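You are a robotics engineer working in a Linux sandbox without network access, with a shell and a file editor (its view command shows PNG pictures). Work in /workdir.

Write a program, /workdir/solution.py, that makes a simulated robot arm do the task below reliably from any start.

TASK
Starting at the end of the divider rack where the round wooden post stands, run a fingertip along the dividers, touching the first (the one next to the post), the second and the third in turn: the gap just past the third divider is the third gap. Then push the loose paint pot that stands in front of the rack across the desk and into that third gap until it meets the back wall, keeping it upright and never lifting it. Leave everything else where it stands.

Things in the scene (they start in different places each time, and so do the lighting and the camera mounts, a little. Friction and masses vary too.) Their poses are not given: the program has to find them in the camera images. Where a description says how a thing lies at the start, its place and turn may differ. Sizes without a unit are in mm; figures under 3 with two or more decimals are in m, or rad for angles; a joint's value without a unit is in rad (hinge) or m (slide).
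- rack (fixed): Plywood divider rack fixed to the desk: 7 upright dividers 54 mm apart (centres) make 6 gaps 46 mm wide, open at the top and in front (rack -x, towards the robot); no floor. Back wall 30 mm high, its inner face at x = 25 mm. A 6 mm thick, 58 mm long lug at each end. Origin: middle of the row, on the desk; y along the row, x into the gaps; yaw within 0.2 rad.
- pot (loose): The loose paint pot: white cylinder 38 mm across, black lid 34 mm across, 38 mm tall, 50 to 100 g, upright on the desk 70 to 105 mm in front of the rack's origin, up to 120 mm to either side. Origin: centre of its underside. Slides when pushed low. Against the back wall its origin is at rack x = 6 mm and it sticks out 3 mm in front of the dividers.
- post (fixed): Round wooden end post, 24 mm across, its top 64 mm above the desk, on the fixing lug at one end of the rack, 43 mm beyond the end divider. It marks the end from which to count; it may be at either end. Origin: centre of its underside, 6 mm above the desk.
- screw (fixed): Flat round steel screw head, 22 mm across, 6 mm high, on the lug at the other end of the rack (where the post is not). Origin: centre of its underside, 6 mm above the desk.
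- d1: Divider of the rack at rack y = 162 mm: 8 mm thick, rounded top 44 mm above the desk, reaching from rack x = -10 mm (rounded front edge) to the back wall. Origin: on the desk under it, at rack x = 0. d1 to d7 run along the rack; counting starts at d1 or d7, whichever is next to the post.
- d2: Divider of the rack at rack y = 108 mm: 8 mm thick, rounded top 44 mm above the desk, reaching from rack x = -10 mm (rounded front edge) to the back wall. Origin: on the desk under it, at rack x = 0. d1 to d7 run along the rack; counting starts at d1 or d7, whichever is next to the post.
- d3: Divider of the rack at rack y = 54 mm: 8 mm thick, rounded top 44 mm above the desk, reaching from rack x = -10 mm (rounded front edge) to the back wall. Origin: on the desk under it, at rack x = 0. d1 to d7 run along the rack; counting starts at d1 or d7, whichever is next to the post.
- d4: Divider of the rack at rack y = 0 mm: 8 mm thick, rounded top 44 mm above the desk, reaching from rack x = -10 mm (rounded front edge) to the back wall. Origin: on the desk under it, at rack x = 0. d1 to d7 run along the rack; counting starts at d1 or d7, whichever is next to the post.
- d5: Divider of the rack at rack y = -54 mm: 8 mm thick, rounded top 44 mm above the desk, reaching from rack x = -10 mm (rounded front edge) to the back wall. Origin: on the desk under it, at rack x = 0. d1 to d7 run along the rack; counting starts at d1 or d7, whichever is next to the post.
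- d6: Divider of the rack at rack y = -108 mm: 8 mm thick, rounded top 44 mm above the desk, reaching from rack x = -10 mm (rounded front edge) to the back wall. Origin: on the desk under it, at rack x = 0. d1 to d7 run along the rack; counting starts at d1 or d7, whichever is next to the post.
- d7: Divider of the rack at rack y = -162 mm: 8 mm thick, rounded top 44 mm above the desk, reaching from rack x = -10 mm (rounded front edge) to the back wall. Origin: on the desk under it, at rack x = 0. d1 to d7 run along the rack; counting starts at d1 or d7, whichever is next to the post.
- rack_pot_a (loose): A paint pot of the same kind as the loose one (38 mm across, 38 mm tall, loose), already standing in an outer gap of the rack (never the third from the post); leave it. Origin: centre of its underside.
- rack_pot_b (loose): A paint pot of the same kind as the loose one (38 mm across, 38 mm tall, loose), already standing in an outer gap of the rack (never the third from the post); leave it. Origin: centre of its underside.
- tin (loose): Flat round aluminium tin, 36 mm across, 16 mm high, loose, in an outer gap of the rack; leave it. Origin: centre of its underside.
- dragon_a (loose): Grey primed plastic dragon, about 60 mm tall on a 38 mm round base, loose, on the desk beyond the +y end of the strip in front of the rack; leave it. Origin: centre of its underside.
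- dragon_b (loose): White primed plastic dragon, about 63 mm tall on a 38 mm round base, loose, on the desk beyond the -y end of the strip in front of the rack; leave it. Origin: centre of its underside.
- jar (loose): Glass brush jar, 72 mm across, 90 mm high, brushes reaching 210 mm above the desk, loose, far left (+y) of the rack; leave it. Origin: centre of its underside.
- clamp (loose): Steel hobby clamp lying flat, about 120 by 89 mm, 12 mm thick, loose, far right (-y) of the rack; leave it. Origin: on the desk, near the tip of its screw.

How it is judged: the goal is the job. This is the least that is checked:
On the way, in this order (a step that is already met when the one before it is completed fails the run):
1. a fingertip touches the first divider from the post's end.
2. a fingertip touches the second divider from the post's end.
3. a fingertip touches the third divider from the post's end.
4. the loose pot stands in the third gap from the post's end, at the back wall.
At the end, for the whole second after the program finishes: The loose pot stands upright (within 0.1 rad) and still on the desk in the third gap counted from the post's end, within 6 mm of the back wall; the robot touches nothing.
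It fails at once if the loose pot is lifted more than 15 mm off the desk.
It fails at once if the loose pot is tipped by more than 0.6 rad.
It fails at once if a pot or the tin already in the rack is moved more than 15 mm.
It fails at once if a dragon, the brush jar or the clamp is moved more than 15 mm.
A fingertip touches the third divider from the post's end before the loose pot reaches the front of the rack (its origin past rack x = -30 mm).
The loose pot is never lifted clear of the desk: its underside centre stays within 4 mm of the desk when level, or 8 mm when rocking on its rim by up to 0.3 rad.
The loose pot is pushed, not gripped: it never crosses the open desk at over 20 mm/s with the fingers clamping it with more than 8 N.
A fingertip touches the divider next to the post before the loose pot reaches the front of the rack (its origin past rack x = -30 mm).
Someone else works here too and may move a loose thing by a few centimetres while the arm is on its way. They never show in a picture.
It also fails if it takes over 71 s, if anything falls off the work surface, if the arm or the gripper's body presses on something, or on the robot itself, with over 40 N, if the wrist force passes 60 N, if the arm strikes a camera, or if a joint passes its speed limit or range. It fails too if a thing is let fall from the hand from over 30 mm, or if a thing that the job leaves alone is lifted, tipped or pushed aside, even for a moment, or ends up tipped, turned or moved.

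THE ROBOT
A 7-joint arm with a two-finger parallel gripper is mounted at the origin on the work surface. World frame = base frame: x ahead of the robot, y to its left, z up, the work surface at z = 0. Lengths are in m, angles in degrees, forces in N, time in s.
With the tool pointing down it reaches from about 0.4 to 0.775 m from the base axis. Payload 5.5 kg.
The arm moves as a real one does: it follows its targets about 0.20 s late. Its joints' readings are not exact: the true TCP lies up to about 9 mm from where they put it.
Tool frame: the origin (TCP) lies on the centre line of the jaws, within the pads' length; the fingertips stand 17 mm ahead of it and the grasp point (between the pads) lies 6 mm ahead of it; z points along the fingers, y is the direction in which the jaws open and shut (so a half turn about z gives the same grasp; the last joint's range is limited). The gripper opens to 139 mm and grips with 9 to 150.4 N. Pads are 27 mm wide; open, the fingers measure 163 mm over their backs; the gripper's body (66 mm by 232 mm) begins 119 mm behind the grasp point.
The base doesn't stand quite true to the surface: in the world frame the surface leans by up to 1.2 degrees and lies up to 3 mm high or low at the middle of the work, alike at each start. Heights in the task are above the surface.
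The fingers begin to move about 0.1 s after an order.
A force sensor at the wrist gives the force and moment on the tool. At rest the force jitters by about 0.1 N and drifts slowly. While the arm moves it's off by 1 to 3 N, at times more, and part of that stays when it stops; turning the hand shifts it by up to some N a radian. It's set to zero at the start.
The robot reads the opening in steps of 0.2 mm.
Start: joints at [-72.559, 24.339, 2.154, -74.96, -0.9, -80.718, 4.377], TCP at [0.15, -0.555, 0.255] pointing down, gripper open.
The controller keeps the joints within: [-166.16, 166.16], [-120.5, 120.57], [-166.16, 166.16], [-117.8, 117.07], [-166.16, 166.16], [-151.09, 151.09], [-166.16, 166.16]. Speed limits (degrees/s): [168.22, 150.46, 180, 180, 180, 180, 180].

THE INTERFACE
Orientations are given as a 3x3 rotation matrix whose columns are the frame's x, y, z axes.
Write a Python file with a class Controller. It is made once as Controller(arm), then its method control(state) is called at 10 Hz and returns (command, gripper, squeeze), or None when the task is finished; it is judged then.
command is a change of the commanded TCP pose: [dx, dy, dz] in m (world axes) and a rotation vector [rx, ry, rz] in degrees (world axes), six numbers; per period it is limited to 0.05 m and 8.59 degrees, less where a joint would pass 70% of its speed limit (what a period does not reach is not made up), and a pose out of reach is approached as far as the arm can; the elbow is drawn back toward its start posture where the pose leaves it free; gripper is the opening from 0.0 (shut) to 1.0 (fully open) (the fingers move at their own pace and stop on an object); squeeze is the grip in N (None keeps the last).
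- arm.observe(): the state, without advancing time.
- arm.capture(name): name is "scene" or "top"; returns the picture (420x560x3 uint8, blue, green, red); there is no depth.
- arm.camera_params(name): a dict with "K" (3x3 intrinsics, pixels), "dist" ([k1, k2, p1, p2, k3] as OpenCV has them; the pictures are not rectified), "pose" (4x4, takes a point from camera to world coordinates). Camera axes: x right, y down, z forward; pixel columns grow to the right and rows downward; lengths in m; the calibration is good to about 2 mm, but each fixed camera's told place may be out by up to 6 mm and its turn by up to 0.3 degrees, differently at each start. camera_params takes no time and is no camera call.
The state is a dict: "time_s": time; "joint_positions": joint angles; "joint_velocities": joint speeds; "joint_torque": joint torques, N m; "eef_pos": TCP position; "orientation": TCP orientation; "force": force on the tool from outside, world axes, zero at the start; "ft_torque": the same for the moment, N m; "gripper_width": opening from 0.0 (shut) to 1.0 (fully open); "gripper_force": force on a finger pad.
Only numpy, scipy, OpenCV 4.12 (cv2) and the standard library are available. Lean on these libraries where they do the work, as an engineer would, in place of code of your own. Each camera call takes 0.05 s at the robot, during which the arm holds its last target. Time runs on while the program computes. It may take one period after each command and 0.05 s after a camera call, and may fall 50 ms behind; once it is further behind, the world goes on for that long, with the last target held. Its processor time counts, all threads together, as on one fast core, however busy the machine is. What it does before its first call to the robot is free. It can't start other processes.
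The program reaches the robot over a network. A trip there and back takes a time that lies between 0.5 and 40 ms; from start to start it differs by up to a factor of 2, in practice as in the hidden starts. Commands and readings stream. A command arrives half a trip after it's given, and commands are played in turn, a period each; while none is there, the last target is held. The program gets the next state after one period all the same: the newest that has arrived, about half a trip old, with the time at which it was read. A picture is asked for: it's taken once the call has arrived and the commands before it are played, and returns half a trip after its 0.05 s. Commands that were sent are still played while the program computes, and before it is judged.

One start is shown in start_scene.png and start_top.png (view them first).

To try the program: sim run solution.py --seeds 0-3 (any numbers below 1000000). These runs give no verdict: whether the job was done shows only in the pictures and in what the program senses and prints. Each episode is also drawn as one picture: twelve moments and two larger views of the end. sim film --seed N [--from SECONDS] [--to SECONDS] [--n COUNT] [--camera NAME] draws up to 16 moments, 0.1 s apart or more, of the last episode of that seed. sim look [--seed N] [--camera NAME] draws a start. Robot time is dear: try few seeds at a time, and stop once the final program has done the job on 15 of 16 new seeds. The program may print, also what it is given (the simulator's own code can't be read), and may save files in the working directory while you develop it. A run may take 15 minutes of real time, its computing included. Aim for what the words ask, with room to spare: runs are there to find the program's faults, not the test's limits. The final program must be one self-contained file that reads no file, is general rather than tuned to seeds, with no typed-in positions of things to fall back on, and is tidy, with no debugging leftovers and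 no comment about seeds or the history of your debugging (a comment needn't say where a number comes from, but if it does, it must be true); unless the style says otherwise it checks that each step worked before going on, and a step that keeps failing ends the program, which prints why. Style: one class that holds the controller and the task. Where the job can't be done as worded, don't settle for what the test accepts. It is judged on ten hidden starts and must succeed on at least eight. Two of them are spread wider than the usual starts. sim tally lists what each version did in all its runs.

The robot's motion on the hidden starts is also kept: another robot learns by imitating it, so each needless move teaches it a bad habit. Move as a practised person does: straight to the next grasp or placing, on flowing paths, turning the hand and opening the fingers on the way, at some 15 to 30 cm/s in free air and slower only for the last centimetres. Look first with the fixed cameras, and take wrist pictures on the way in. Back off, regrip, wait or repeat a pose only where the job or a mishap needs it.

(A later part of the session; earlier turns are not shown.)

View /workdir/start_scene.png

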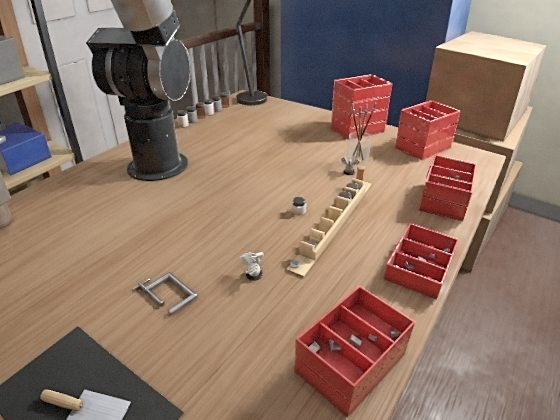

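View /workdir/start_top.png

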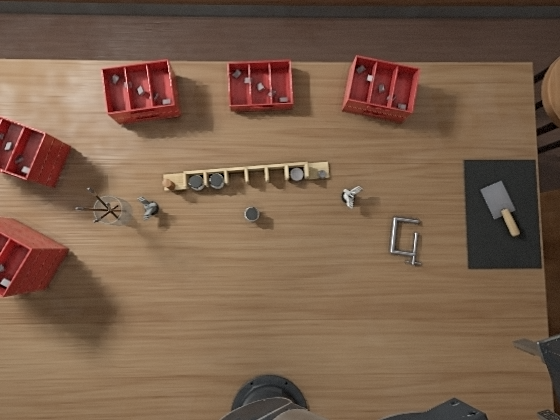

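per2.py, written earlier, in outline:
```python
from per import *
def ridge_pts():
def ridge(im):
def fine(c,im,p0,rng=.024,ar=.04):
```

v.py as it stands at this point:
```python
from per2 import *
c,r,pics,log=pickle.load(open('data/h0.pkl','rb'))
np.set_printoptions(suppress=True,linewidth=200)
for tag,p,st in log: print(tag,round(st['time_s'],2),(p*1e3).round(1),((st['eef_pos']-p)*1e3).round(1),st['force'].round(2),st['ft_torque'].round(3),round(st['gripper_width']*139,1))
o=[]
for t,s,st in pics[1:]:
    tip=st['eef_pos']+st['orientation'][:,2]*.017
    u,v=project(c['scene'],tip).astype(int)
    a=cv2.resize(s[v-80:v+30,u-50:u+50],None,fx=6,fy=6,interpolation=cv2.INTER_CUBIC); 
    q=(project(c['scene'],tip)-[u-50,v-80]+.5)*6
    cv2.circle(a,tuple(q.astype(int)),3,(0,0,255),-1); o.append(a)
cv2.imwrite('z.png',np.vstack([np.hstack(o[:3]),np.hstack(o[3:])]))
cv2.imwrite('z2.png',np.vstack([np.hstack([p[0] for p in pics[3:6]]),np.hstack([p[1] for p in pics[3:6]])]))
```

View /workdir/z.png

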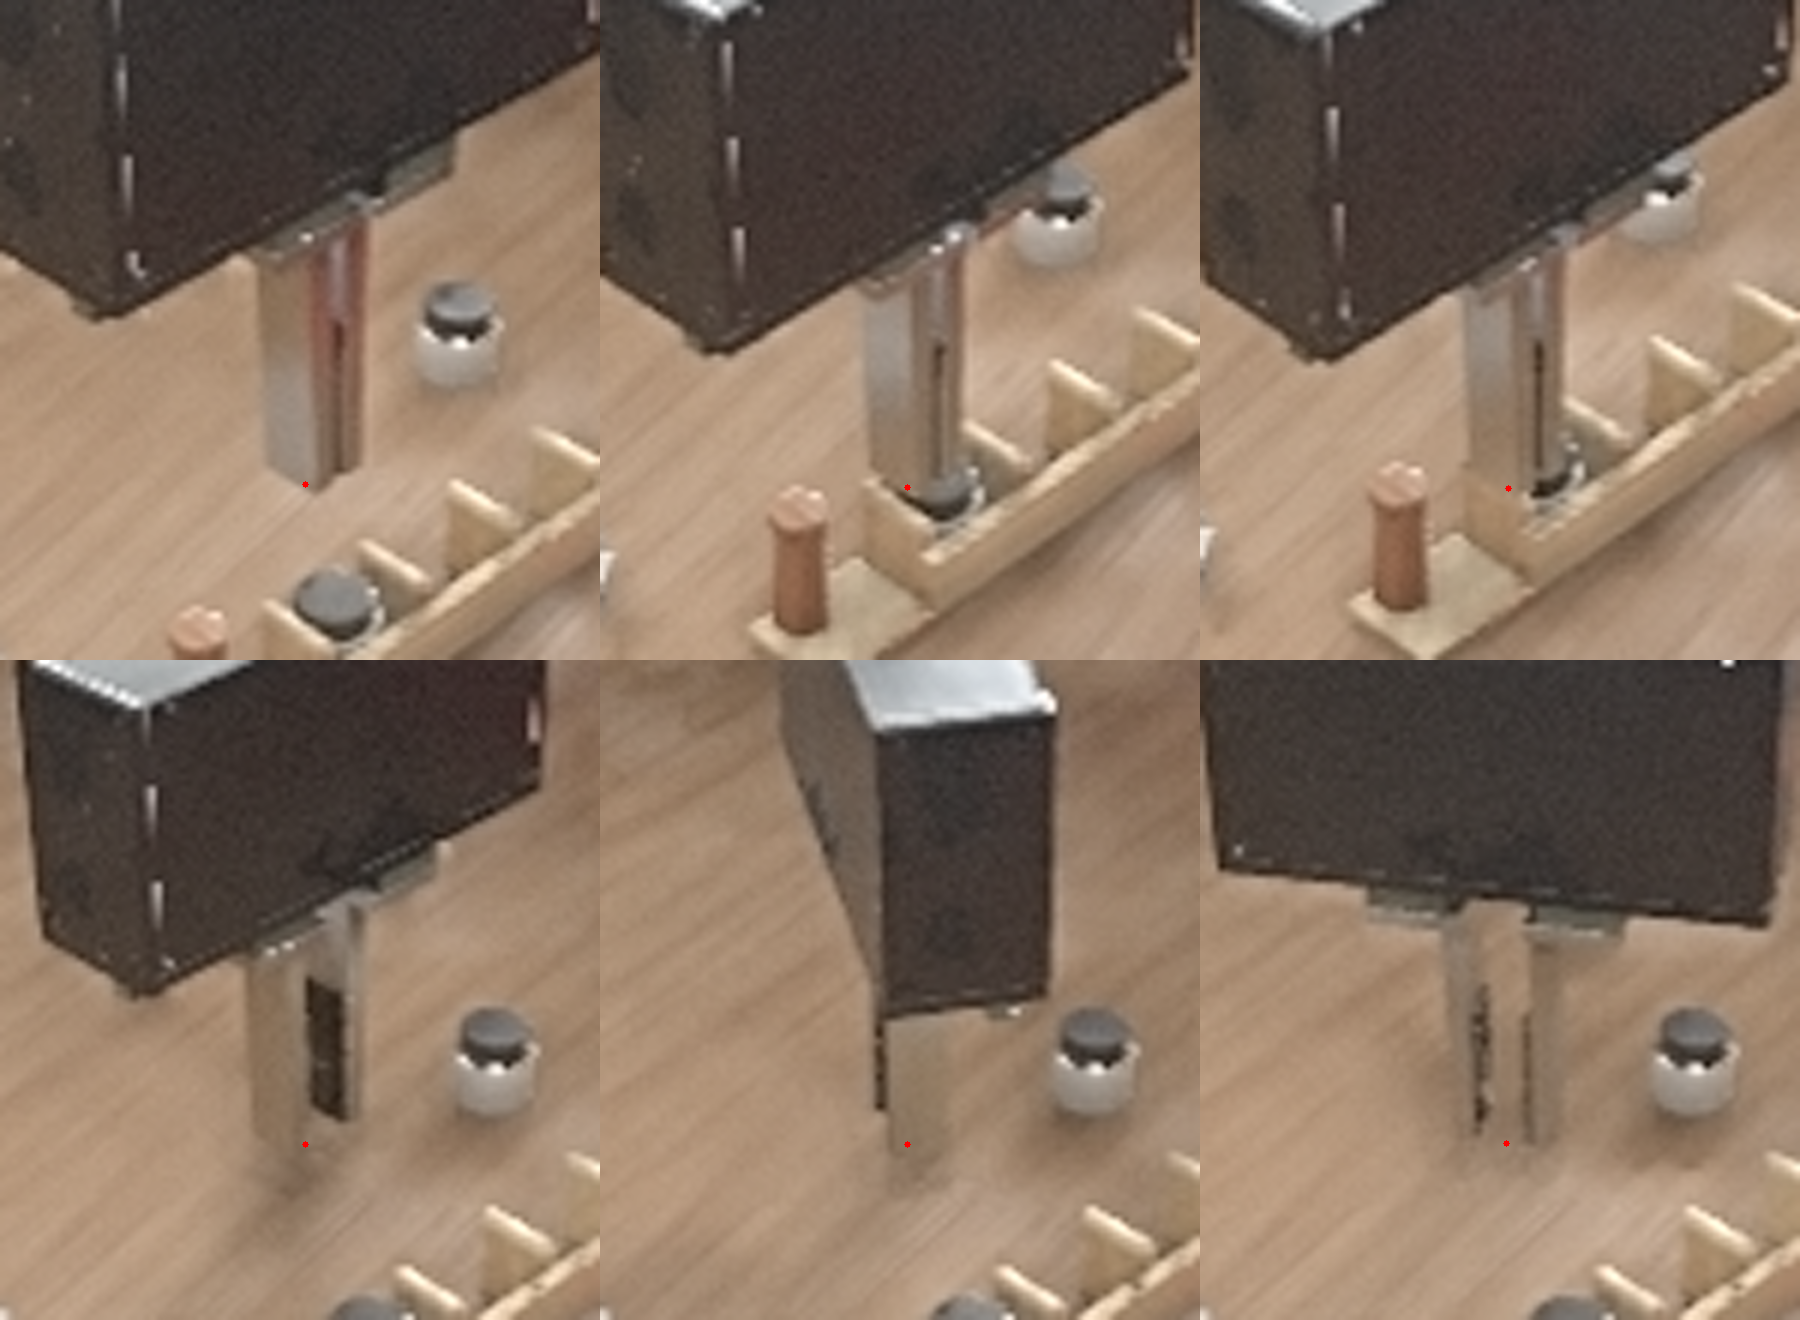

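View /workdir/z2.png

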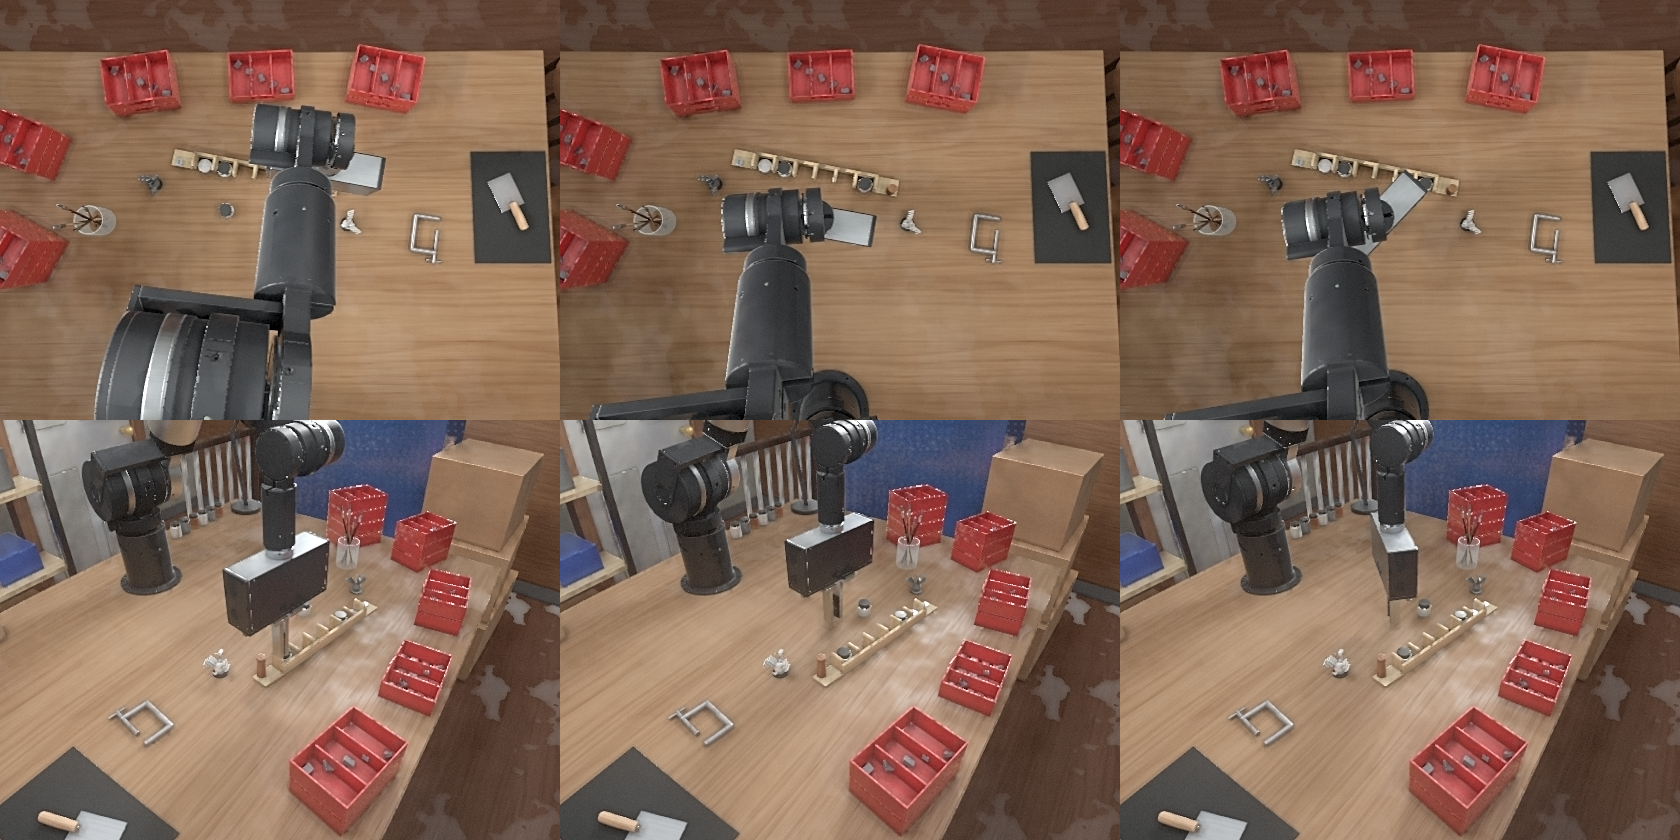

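```bash
cd /workdir; cat > v.py <<'E'
from per2 import *
import itertools
c,r,pics,log=pickle.load(open('data/h0.pkl','rb'))
c=c['scene']
np.set_printoptions(suppress=True,linewidth=200)
o=[]
for t,s,st in pics[1:]:
    R,p=st['orientation'],st['eef_pos']+[0,0,.004]
    u,v=project(c,p+[0,0,.12]).astype(int)
    a=cv2.resize(s[v-80:v+70,u-75:u+75],None,fx=4,fy=4,interpolation=cv2.INTER_CUBIC)
    def box(xs,ys,zs):
      C=np.array(list(itertools.product(xs,ys,zs)))
      q=((project(c,C@R.T+p)-[u-75,v-80]+.5)*4-.5)
      for i in range(8):
        for b in (1,2,4):
            if not i&b: cv2.line(a,tuple(q[i].astype(int)),tuple(q[i|b].astype(int)),(0,255,0),1)
    box((-.033,.033),(-.116,.116),(-.113,-.233))
    h=st['gripper_width']*.139/2
    box((-.0135,.0135),(-h-.012,h+.012),(.017,-.1))
    o.append(a)
cv2.imwrite('z.png',np.vstack([np.hstack(o[:3]),np.hstack(o[3:])]))
E
python3 v.py
```

View /workdir/z.png

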